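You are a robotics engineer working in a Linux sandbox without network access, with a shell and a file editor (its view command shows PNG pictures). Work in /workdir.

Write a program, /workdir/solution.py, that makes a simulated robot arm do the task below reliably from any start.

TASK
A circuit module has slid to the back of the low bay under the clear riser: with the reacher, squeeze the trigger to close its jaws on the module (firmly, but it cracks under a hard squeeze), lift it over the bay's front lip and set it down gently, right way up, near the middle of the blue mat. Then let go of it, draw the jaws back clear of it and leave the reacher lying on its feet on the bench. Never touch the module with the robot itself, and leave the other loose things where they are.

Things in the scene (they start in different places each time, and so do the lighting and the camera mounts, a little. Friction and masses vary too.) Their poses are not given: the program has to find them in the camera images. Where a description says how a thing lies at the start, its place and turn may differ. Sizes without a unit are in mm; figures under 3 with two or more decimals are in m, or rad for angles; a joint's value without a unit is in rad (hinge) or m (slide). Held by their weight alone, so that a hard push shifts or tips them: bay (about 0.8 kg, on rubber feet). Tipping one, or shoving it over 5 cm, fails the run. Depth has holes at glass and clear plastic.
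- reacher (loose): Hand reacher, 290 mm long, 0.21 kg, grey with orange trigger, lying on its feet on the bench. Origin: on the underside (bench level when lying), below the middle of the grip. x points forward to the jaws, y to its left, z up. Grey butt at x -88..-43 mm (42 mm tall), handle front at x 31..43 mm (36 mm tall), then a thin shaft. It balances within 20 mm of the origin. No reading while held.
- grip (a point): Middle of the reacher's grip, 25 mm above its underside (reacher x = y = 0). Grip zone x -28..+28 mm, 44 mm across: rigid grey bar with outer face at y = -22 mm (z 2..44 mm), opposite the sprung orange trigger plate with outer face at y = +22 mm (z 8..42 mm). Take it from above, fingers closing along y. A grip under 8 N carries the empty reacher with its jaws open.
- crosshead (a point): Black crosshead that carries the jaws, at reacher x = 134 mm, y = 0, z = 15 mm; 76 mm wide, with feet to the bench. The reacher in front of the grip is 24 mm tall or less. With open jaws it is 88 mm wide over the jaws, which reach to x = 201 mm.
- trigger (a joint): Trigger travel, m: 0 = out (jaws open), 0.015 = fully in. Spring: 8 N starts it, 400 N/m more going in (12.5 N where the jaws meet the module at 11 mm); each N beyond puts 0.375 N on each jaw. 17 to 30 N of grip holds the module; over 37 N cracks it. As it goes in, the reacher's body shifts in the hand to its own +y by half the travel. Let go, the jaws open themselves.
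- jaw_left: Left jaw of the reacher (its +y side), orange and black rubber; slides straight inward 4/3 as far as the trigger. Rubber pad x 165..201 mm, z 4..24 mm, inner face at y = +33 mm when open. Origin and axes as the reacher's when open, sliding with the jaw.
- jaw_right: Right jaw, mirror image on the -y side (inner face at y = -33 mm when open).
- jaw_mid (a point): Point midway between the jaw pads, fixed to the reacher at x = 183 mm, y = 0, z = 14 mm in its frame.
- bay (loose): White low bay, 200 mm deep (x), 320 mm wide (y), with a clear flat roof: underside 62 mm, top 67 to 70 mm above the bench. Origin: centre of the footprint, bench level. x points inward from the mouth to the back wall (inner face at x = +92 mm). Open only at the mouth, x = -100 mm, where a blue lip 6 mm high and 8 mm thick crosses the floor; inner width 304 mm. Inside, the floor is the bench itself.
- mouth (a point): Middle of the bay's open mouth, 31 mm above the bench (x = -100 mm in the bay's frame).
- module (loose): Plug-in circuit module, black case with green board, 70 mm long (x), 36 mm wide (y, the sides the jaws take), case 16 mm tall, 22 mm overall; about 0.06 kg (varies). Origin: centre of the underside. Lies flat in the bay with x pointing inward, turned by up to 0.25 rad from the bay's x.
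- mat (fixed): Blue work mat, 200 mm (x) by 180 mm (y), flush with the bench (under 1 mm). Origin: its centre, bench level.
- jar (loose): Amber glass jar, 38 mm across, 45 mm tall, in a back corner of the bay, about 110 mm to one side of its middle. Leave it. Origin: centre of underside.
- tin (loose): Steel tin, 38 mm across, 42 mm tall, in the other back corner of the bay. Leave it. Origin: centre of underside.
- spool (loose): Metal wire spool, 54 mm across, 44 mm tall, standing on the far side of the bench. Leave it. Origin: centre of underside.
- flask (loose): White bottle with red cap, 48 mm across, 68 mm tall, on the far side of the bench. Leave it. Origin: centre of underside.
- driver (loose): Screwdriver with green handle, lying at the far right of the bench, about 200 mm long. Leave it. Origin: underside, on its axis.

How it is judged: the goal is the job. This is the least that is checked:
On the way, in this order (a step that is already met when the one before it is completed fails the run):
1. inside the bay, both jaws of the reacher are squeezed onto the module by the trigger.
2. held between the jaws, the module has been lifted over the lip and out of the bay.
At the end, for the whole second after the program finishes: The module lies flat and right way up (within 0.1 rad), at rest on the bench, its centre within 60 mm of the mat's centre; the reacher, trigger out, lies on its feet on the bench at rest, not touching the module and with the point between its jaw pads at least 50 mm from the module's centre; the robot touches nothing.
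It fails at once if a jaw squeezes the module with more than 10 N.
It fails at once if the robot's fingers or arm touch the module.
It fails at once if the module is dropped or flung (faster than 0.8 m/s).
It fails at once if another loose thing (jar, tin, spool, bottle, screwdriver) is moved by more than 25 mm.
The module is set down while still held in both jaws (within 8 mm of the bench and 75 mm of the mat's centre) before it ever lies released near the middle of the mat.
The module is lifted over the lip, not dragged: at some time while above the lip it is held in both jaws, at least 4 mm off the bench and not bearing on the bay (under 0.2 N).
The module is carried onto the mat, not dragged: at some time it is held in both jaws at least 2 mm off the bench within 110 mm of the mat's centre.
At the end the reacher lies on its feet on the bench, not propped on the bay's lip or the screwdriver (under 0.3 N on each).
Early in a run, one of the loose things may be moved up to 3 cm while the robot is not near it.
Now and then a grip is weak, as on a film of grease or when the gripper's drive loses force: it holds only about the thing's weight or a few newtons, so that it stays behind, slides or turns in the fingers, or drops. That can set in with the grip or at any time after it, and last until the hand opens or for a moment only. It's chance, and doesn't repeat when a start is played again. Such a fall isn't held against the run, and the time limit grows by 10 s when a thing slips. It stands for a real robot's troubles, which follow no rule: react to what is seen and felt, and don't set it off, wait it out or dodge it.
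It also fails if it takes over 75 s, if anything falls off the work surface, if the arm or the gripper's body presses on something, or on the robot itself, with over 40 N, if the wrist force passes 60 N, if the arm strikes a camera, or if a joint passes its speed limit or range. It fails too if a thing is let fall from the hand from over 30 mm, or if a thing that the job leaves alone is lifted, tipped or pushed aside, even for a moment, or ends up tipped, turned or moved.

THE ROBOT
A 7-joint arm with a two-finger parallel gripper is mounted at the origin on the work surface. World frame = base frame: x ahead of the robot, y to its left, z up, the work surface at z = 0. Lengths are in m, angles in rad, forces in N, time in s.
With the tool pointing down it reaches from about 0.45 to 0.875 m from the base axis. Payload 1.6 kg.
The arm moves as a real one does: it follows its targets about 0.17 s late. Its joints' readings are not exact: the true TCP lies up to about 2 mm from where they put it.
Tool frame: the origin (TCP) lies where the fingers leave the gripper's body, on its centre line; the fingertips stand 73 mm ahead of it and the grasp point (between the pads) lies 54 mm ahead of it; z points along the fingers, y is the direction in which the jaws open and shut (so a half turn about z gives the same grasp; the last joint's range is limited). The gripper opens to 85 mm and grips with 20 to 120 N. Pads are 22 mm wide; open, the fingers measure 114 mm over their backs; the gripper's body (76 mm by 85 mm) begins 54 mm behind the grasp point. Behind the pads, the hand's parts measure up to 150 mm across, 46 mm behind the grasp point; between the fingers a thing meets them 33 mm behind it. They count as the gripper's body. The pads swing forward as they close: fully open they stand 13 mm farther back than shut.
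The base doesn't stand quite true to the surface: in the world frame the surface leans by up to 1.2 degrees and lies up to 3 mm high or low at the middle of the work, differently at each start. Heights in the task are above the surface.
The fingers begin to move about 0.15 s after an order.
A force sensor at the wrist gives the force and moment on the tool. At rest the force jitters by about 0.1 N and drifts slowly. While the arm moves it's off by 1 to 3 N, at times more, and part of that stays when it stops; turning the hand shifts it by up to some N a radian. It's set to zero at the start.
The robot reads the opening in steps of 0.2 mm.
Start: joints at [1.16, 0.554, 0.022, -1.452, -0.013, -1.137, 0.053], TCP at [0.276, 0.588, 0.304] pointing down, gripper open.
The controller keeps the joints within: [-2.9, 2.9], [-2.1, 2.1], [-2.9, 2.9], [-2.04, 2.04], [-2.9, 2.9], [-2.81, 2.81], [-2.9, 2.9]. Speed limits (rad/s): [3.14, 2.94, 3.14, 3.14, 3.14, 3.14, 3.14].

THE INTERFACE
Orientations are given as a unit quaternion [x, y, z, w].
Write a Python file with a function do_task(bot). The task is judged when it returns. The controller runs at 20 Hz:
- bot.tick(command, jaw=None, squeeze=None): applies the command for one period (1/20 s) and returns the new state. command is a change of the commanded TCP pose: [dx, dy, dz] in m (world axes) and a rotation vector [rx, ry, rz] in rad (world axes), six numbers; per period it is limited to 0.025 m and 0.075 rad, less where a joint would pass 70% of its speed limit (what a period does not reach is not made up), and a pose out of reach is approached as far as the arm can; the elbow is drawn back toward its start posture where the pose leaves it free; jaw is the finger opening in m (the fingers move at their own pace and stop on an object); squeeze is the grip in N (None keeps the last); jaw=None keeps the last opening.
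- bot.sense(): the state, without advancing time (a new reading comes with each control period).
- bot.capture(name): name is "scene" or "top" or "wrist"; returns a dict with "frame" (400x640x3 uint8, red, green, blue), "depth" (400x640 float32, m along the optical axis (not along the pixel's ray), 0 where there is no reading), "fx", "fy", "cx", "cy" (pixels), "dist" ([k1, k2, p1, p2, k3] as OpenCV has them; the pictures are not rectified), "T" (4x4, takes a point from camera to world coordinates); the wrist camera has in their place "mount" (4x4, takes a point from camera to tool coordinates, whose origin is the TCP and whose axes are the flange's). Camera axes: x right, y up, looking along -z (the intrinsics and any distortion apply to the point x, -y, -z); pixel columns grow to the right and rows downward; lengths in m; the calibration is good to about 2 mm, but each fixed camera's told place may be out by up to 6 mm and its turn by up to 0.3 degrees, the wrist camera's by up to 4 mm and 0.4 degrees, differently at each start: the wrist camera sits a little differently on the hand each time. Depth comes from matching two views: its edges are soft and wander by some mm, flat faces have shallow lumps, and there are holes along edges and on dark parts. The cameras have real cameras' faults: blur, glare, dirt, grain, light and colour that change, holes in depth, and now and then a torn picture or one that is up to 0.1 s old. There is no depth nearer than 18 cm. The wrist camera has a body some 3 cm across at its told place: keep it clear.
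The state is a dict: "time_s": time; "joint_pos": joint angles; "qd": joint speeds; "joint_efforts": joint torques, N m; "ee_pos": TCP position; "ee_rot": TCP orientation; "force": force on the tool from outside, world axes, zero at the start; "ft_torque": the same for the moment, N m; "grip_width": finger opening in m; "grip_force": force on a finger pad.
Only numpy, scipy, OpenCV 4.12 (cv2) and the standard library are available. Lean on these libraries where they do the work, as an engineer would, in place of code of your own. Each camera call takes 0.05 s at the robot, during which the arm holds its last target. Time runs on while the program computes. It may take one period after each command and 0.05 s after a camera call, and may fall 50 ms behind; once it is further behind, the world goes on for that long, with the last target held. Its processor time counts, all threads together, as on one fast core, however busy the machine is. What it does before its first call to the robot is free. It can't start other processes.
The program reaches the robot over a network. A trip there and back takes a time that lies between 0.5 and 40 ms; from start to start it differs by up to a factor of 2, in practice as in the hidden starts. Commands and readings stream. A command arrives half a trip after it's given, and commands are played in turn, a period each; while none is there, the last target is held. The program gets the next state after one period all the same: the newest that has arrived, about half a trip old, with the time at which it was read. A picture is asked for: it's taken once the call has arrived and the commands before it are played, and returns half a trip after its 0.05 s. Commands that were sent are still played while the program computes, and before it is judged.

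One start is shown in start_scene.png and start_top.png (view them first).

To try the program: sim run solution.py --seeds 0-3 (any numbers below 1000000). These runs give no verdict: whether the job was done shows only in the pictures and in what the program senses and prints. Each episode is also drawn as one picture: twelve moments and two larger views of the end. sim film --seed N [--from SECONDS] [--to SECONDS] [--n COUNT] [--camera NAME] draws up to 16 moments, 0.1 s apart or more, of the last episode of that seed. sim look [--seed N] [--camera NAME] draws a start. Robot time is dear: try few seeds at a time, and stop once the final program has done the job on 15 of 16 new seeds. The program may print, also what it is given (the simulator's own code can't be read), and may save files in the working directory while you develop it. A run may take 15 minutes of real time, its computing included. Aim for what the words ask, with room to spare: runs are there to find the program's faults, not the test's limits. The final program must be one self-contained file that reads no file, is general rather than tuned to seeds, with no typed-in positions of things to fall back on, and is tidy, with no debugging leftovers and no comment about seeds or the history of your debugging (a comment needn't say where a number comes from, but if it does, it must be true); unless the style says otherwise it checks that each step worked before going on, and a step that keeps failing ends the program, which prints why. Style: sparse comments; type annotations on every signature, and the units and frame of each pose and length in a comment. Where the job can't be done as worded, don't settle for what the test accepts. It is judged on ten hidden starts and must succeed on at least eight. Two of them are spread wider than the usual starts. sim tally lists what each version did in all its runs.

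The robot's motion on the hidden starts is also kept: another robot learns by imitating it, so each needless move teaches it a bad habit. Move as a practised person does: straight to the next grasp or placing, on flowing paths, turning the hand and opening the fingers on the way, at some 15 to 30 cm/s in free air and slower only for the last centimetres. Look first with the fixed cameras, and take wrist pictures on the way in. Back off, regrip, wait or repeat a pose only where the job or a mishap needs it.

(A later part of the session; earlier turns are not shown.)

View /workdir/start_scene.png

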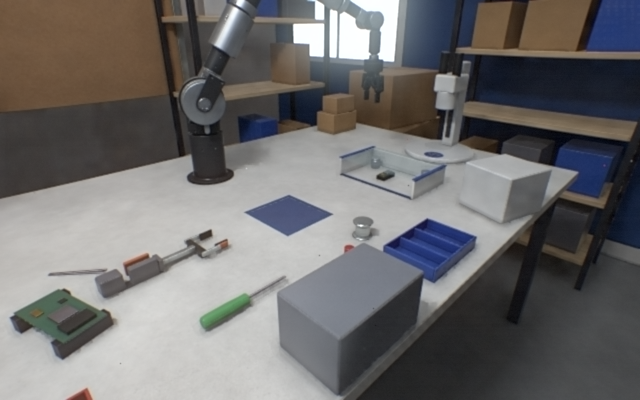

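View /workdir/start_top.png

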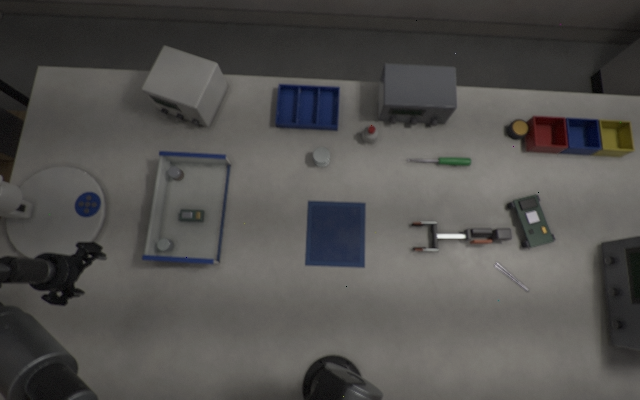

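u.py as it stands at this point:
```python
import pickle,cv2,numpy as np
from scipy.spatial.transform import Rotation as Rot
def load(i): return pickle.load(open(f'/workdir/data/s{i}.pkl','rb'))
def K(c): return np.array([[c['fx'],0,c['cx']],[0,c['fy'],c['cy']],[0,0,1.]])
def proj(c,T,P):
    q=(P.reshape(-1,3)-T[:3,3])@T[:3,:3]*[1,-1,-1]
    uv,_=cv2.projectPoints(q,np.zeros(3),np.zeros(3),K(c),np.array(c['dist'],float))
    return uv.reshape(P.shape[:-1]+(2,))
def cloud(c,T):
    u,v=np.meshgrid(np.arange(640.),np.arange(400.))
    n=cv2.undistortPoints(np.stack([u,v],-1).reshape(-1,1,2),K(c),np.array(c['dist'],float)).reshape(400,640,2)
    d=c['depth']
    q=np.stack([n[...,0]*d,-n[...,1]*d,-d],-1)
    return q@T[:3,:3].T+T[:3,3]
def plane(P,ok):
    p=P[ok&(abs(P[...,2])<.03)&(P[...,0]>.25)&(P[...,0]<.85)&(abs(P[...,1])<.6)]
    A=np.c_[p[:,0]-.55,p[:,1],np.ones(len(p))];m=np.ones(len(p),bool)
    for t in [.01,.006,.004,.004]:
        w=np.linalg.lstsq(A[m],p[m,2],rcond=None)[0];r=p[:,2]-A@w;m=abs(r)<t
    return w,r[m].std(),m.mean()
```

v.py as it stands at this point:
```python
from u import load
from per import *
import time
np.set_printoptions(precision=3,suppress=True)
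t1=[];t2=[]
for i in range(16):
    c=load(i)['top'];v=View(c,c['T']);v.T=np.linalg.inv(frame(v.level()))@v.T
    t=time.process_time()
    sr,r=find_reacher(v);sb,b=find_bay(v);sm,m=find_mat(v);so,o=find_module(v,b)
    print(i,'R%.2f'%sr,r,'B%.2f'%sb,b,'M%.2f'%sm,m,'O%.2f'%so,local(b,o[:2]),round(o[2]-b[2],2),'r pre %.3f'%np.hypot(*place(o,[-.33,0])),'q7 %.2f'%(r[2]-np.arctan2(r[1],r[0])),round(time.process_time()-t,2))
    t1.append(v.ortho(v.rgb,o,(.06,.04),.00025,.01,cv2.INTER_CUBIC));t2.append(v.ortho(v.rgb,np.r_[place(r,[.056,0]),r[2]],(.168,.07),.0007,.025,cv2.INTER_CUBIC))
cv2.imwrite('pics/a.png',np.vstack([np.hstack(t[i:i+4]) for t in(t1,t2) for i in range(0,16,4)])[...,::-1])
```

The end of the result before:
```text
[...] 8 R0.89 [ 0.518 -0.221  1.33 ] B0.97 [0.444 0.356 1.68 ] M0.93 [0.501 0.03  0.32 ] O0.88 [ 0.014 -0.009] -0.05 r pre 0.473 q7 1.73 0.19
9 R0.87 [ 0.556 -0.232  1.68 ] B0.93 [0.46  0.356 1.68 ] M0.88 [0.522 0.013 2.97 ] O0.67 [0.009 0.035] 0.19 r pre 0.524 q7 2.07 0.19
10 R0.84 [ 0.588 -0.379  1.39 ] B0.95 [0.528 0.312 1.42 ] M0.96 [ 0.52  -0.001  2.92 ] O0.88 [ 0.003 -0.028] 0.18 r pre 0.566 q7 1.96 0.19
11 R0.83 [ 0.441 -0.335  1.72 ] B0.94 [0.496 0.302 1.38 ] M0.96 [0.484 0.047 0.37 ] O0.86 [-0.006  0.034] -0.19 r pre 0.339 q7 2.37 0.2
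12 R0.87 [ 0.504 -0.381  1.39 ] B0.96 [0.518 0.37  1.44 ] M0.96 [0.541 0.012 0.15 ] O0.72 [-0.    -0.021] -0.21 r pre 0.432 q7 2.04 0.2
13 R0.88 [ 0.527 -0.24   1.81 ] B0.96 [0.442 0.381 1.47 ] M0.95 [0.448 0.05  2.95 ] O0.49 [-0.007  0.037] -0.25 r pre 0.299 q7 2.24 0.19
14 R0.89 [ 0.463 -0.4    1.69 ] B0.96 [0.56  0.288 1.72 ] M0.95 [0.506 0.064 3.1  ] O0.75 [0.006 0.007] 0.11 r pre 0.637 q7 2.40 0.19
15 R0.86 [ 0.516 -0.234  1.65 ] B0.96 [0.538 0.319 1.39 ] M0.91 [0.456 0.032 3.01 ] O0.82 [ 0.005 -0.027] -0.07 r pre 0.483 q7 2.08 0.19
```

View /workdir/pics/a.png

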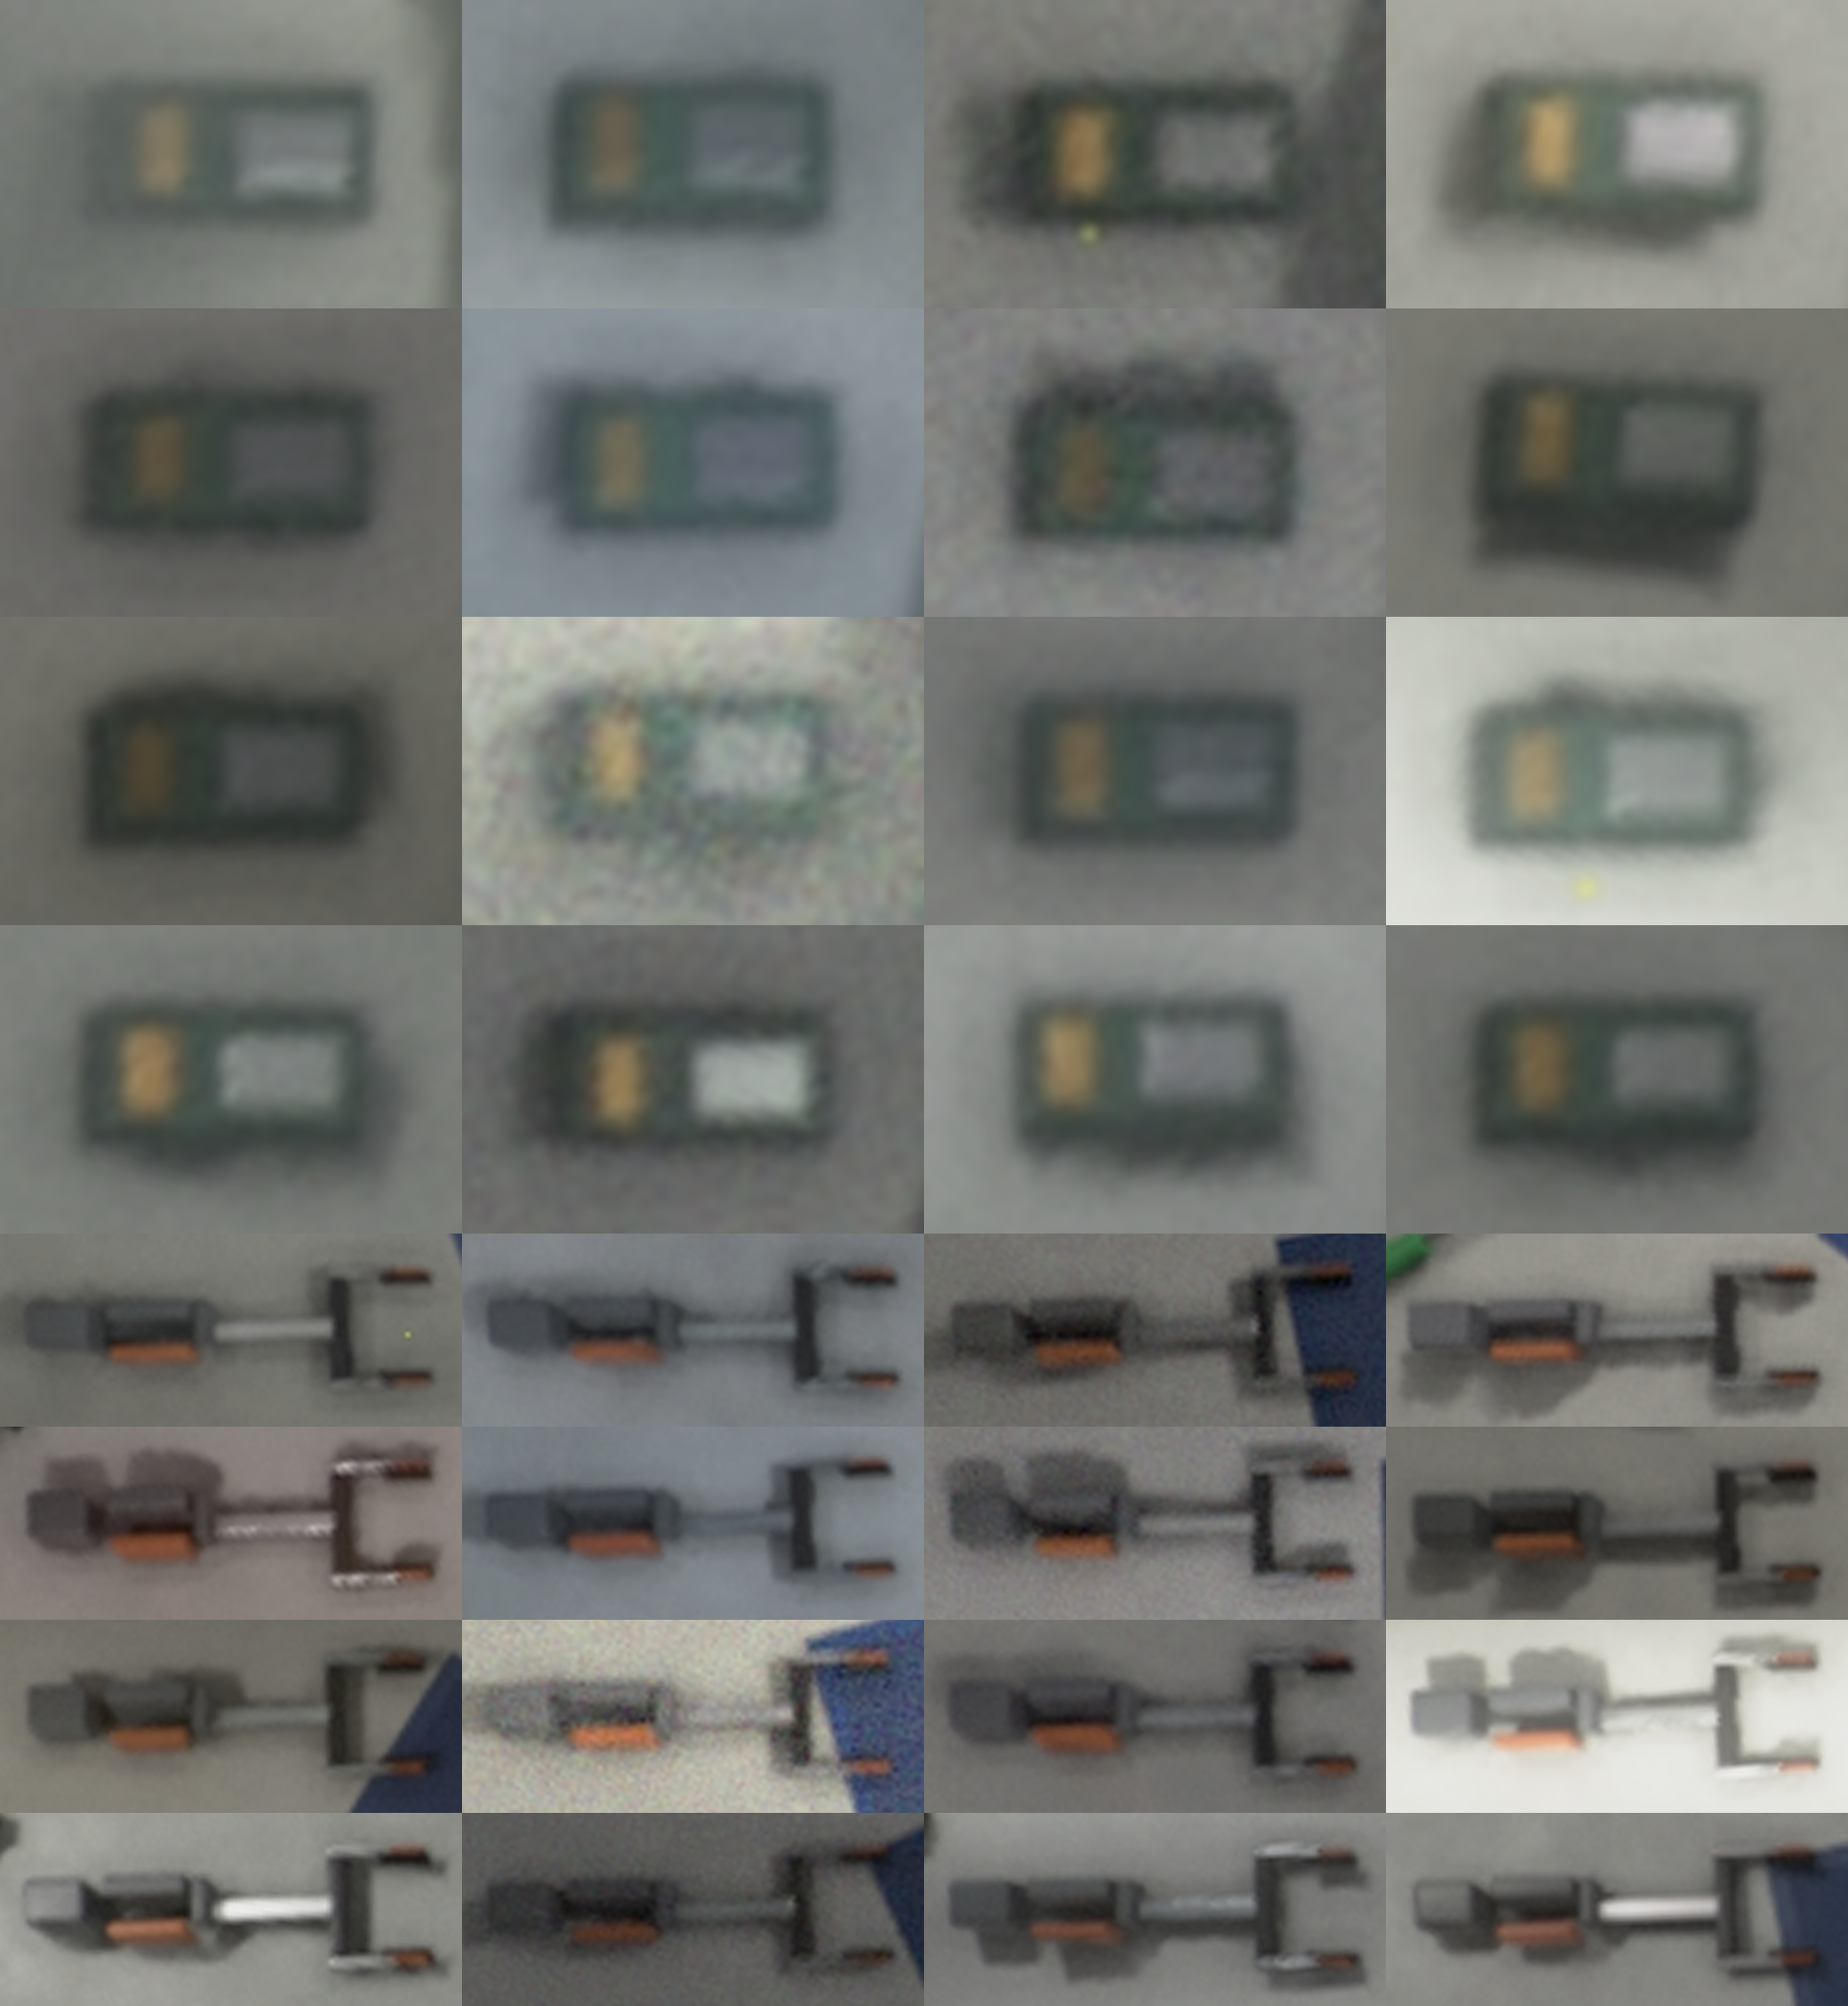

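```bash
cd /workdir; cat per.py > ex.py; cat >> ex.py <<'E'
import pickle
FL=np.diag([1.,-1,-1])
class Arm:
    def __init__(s,bot,B):
        s.bot=bot;s.B=B;s.st=bot.sense();s.log=[];s.pics=[]
        s.p=np.array(s.st['ee_pos']);s.R=Rotation.from_quat(s.st['ee_rot'])
        R=B[:3,:3].T@s.R.as_matrix()
        s.q=np.r_[B[:3,:3].T@(s.p-B[:3,3])+R[:,2]*.054,Rotation.from_matrix(R@FL).as_euler('ZYX'),.085];s.sq=20
    def tick(s,q):
        s.q=q;R=Rotation.from_euler('ZYX',q[3:6]).as_matrix()@FL
        p=s.B[:3,:3]@(q[:3]-R[:,2]*.054)+s.B[:3,3];R=Rotation.from_matrix(s.B[:3,:3]@R)
        s.st=s.bot.tick(np.r_[p-s.p,(R*s.R.inv()).as_rotvec()],jaw=float(q[6]),squeeze=s.sq);s.p=p;s.R=R
        s.log.append((q.copy(),p,R.as_quat(),s.st))
    def go(s,g,T,hold=0,bul=0):
        a=s.q.copy();n=int(T*20);g=np.array(g,float)
        for i in range(1,n+1):
            t=i/n;u=t*t*(3-2*t);q=a+(g-a)*u;q[0]+=bul*4*u*(1-u);s.tick(q)
        for i in range(hold): s.tick(g)
    def snap(s,tag): s.pics.append((tag,s.st,{n:s.bot.capture(n) for n in('wrist','top','scene')},s.bot.sense()))
def do_task(bot):
    c=bot.capture('top');v=View(c,c['T']);w=v.level();v.T=np.linalg.inv(frame(w))@v.T
    c=bot.capture('scene');w=(w+View(c,c['T']).level())/2;w[2]=np.clip(w[2]+.55*w[0],-.002,.002)-.55*w[0]
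    r=find_reacher(v)[1];b=find_bay(v)[1];m=find_mat(v)[1];o=find_module(v,b)[1]
    a=Arm(bot,frame(w))
    P=lambda p,x,y,z,j:[*place(p,[x,y]),z+.027,p[2],0,0,j]
    a.go(P(o,0,0,.2,.085),2,8);a.snap('bay')
    a.go(P(r,.14,0,.2,.085),2.5,8);a.snap('hi')
    a.go(P(r,0,0,.09,.085),1.5,8);a.snap('hover')
    a.go(P(r,0,0,0,.075),1.2,8);a.snap('down')
    a.go(P(r,0,0,0,.05),.4);a.go(P(r,0,0,0,.042),1.5,8);a.snap('grip')
    a.go(P(r,0,0,.025,.042),.7,10);a.snap('lift')
    a.go(P(o,-.34,0,.022,.042),2,8);a.snap('pre')
    a.go(P(o,-.183,0,.022,.042),1.5,8);a.snap('in')
    f0=a.st['force'][2];z=.01
    a.go(P(o,-.183,0,z,.042),.5)
    while z>-.006 and a.st['force'][2]<f0+2.5: z-=.0003;a.tick(np.array(P(o,-.183,0,z,.042)))
    print('touch',z);z+=.003
    a.sq=24;a.go(P(o,-.183,-.005,z,.028),1.5,10);a.snap('sq')
    a.go(P(o,-.183,-.005,.022,.028),.8,10);a.snap('up')
    a.go(P(o,-.34,-.005,.022,.028),1.5,8);a.snap('out')
    m[2]=o[2];a.go(P(m,-.183,-.005,.022,.028),1.5,8);a.snap('mat')
    f0=a.st['force'][2];z=.012
    a.go(P(m,-.183,-.005,z,.028),.5)
    while z>-.006 and a.st['force'][2]<f0+3: z-=.0003;a.tick(np.array(P(m,-.183,-.005,z,.028)))
    print('touch',z);z+=.001
    a.go(P(m,-.183,0,z,.042),1,8);a.snap('rel')
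    a.go(P(m,-.183,0,z+.006,.042),.4)
    a.go(P(m,-.27,0,z+.006,.042),1);a.go(P(m,-.27,0,z,.042),.5,6);a.go(P(m,-.27,0,z,.07),.6,4);a.go(P(m,-.27,0,.09,.07),1,6);a.snap('end')
    pickle.dump((a.log,a.pics,a.B,(r,b,m,o)),open('/workdir/data/ex.pkl','wb'))
E
sim run ex.py --seeds 1
cat > v.py <<'E'
from u import *
np.set_printoptions(precision=2,suppress=True,linewidth=200)
log,pics,B,_=pickle.load(open('data/ex.pkl','rb'))
for k,(q,p,R,s) in enumerate(log):
    if k%(10 if k<170 else 4)==0: print('%.2f z%.1f j%.1f w%.1f f%.1f'%(s['time_s'],q[2]*1e3-27,q[6]*1e3,s['grip_width']*1e3,s['grip_force']),np.round((s['ee_pos']-p)*1e3,1),np.round((Rot.from_quat(s['ee_rot'])*Rot.from_quat(R).inv()).as_rotvec()*1e3),np.round(s['force'],1),Rot.from_quat(R).inv().apply(s['ft_torque']))
print([(p[0],round(p[1]['time_s'],2),round(p[3]['time_s'],2)) for p in pics])
ims=[p[2]['wrist']['frame'][...,::-1] for p in pics[:12]]
cv2.imwrite('pics/a.png',np.vstack([np.hstack(ims[i:i+3]) for i in range(0,12,3)]))
ims=[cv2.resize(p[2][n]['frame'][110:310,140:460,::-1],None,fx=2,fy=2,interpolation=cv2.INTER_CUBIC) for n in('top','scene') for p in [pics[k] for k in(5,6,9,10,11,13)]]
cv2.imwrite('pics/b.png',np.vstack([np.hstack(ims[i:i+3]) for i in range(0,12,3)]))
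E
python3 v.py
```

View /workdir/pics/a.png

View /workdir/pics/b.png

```text
seed 1: stopped at 9.32 s: the force at the wrist passed 60 N (9.32 s, 0.18 s of it while the program computed)
  peaks (forces smoothed over 0.04 s; joint_speed as a share of its limit): {'wrist_N': 60.13, 'joint_speed': 0.25}
seed 1 drawn, picture: /workdir/pics/film_17_1.png
1 run
Traceback (most recent call last):
  File "/workdir/v.py", line 3, in <module>
    log,pics,B,_=pickle.load(open('data/ex.pkl','rb'))
                             ~~~~^^^^^^^^^^^^^^^^^^^^
FileNotFoundError: [Errno 2] No such file or directory: 'data/ex.pkl'
```

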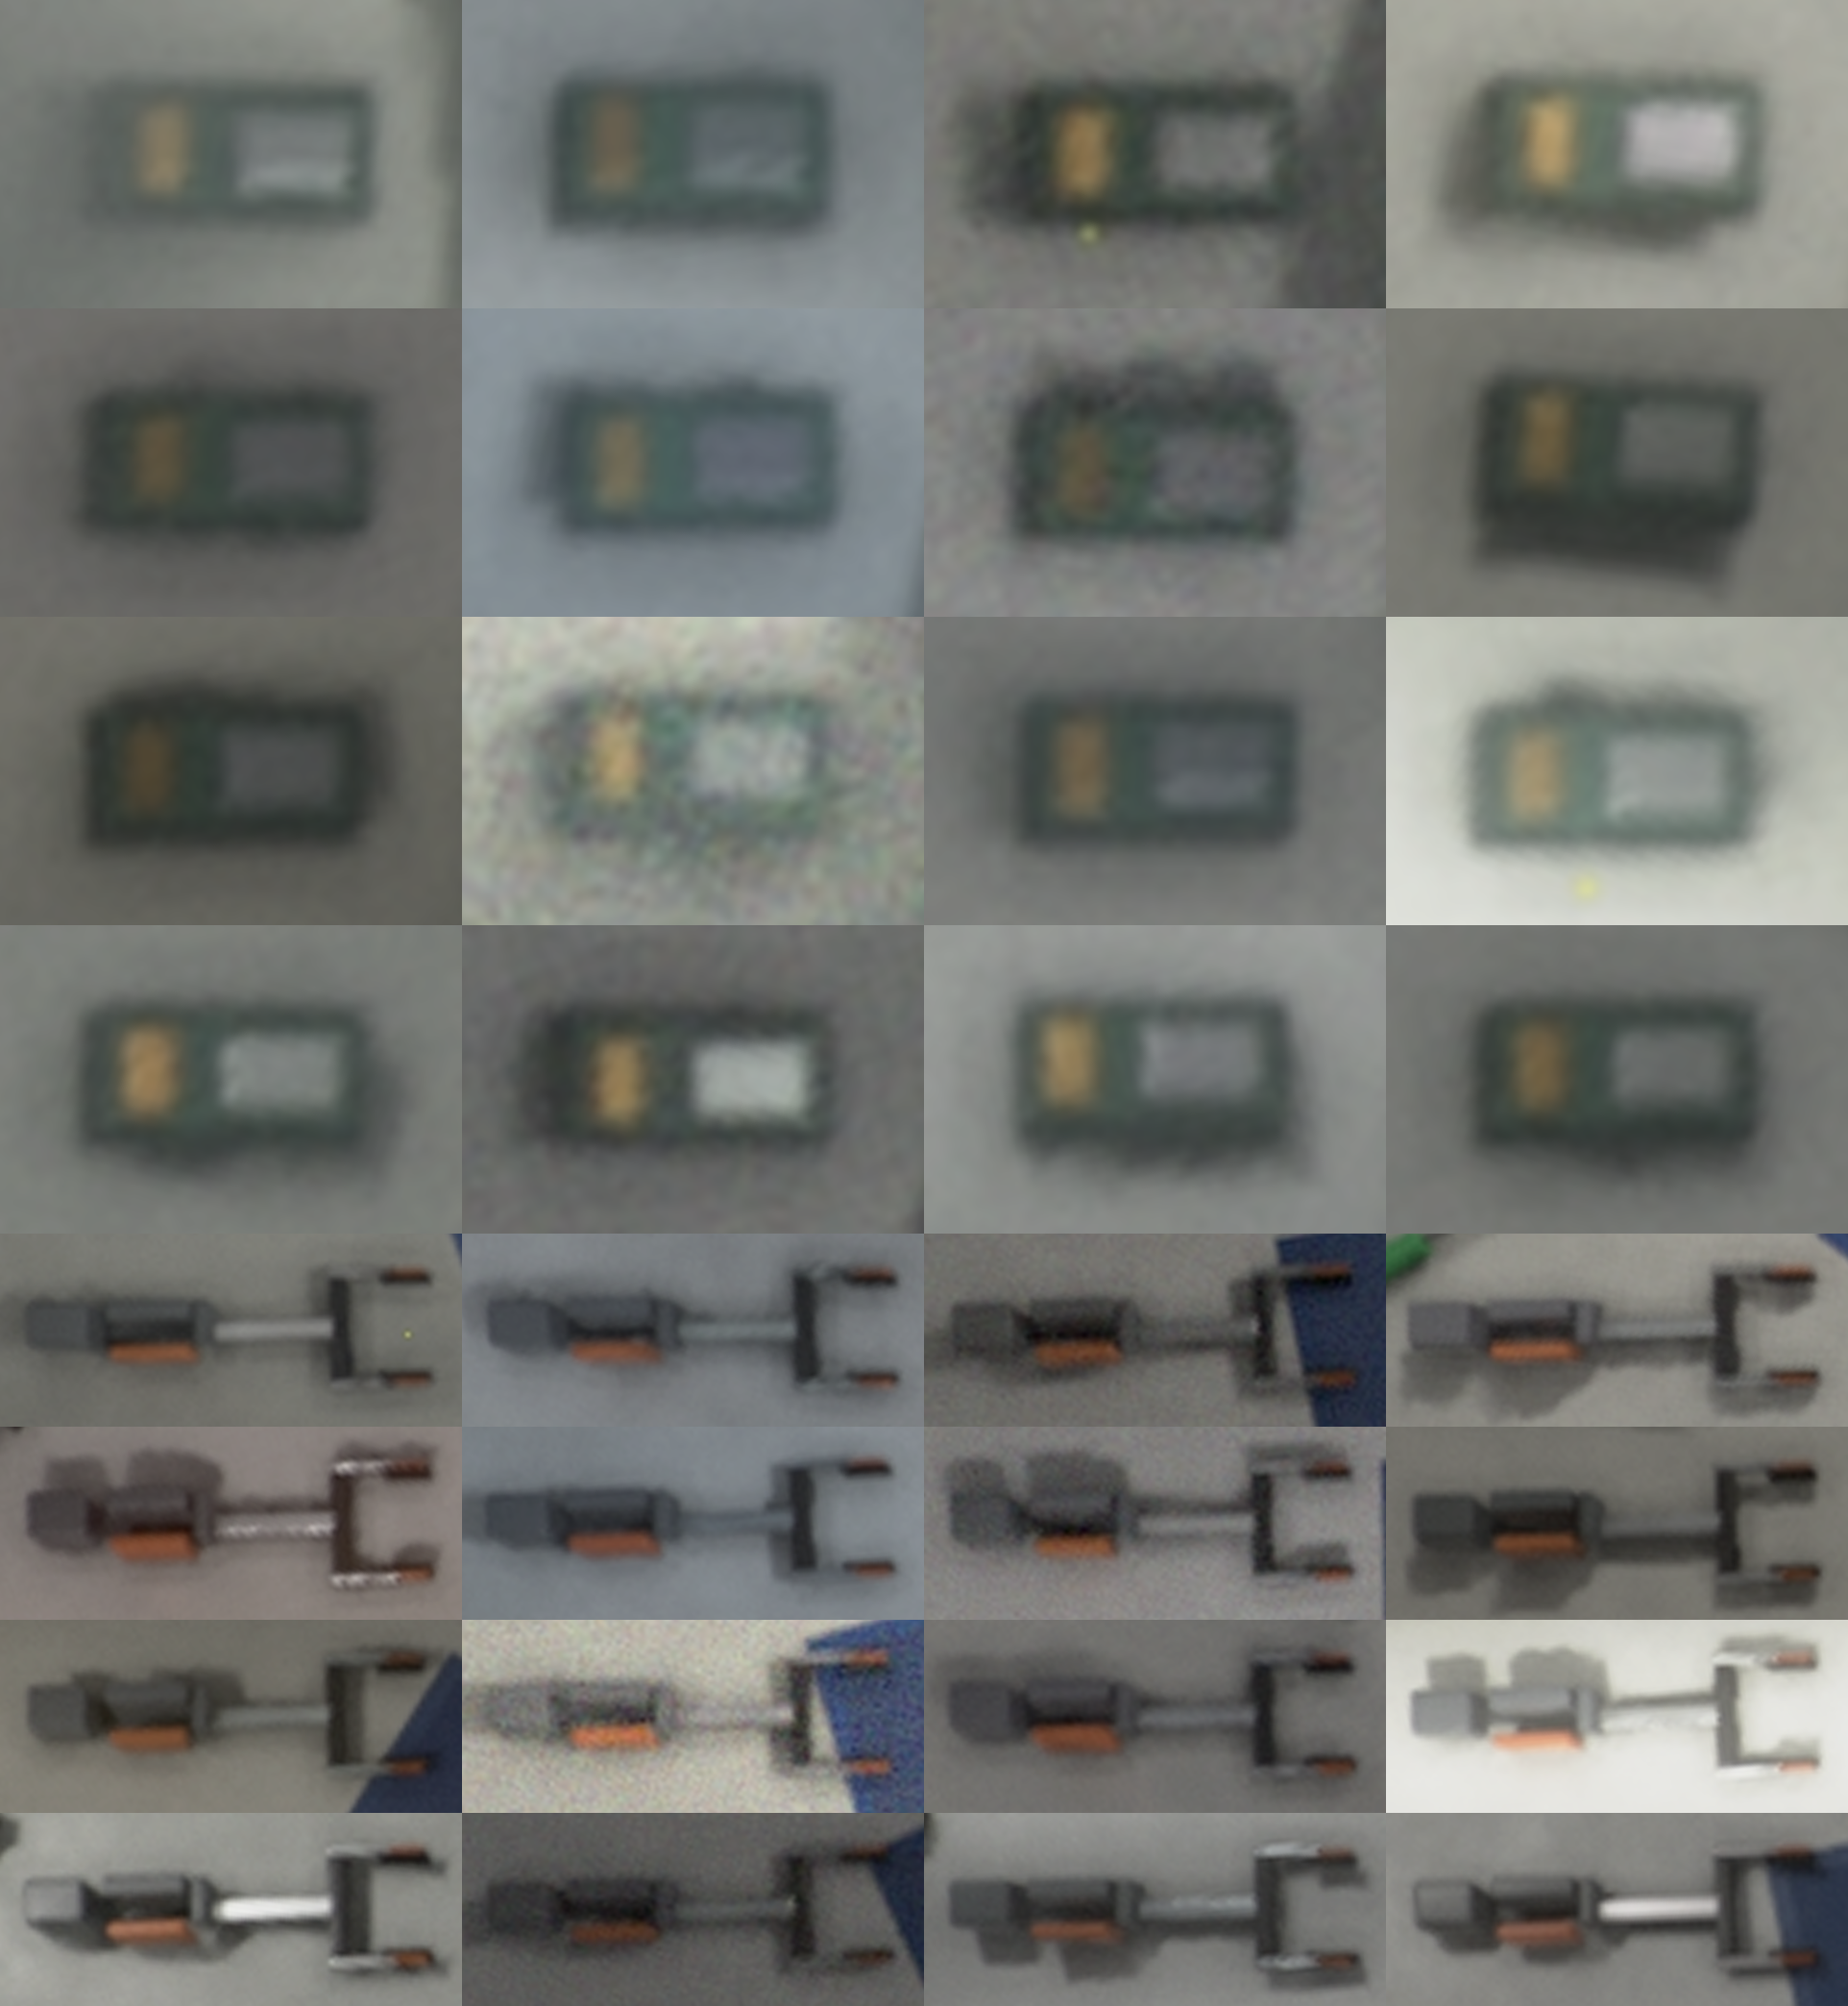

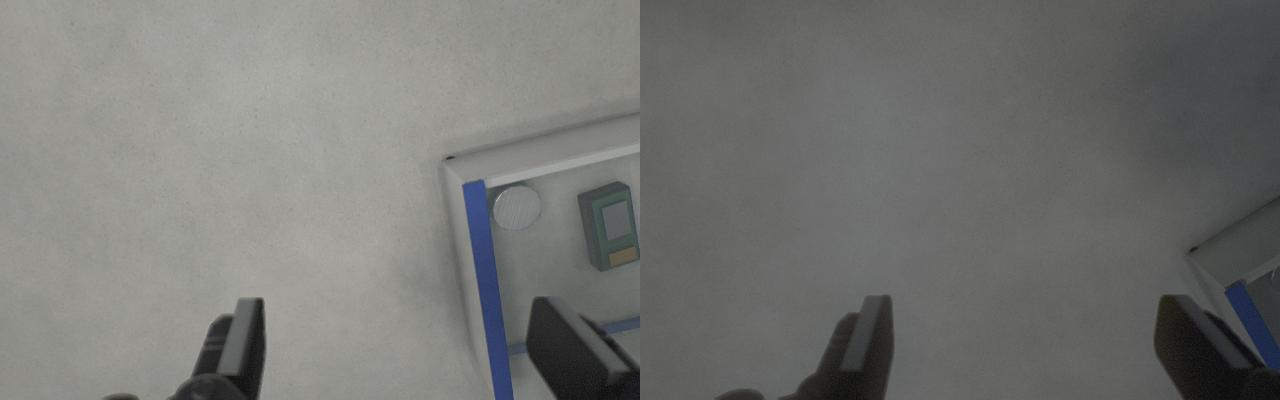

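View /workdir/pics/film_17_1.png

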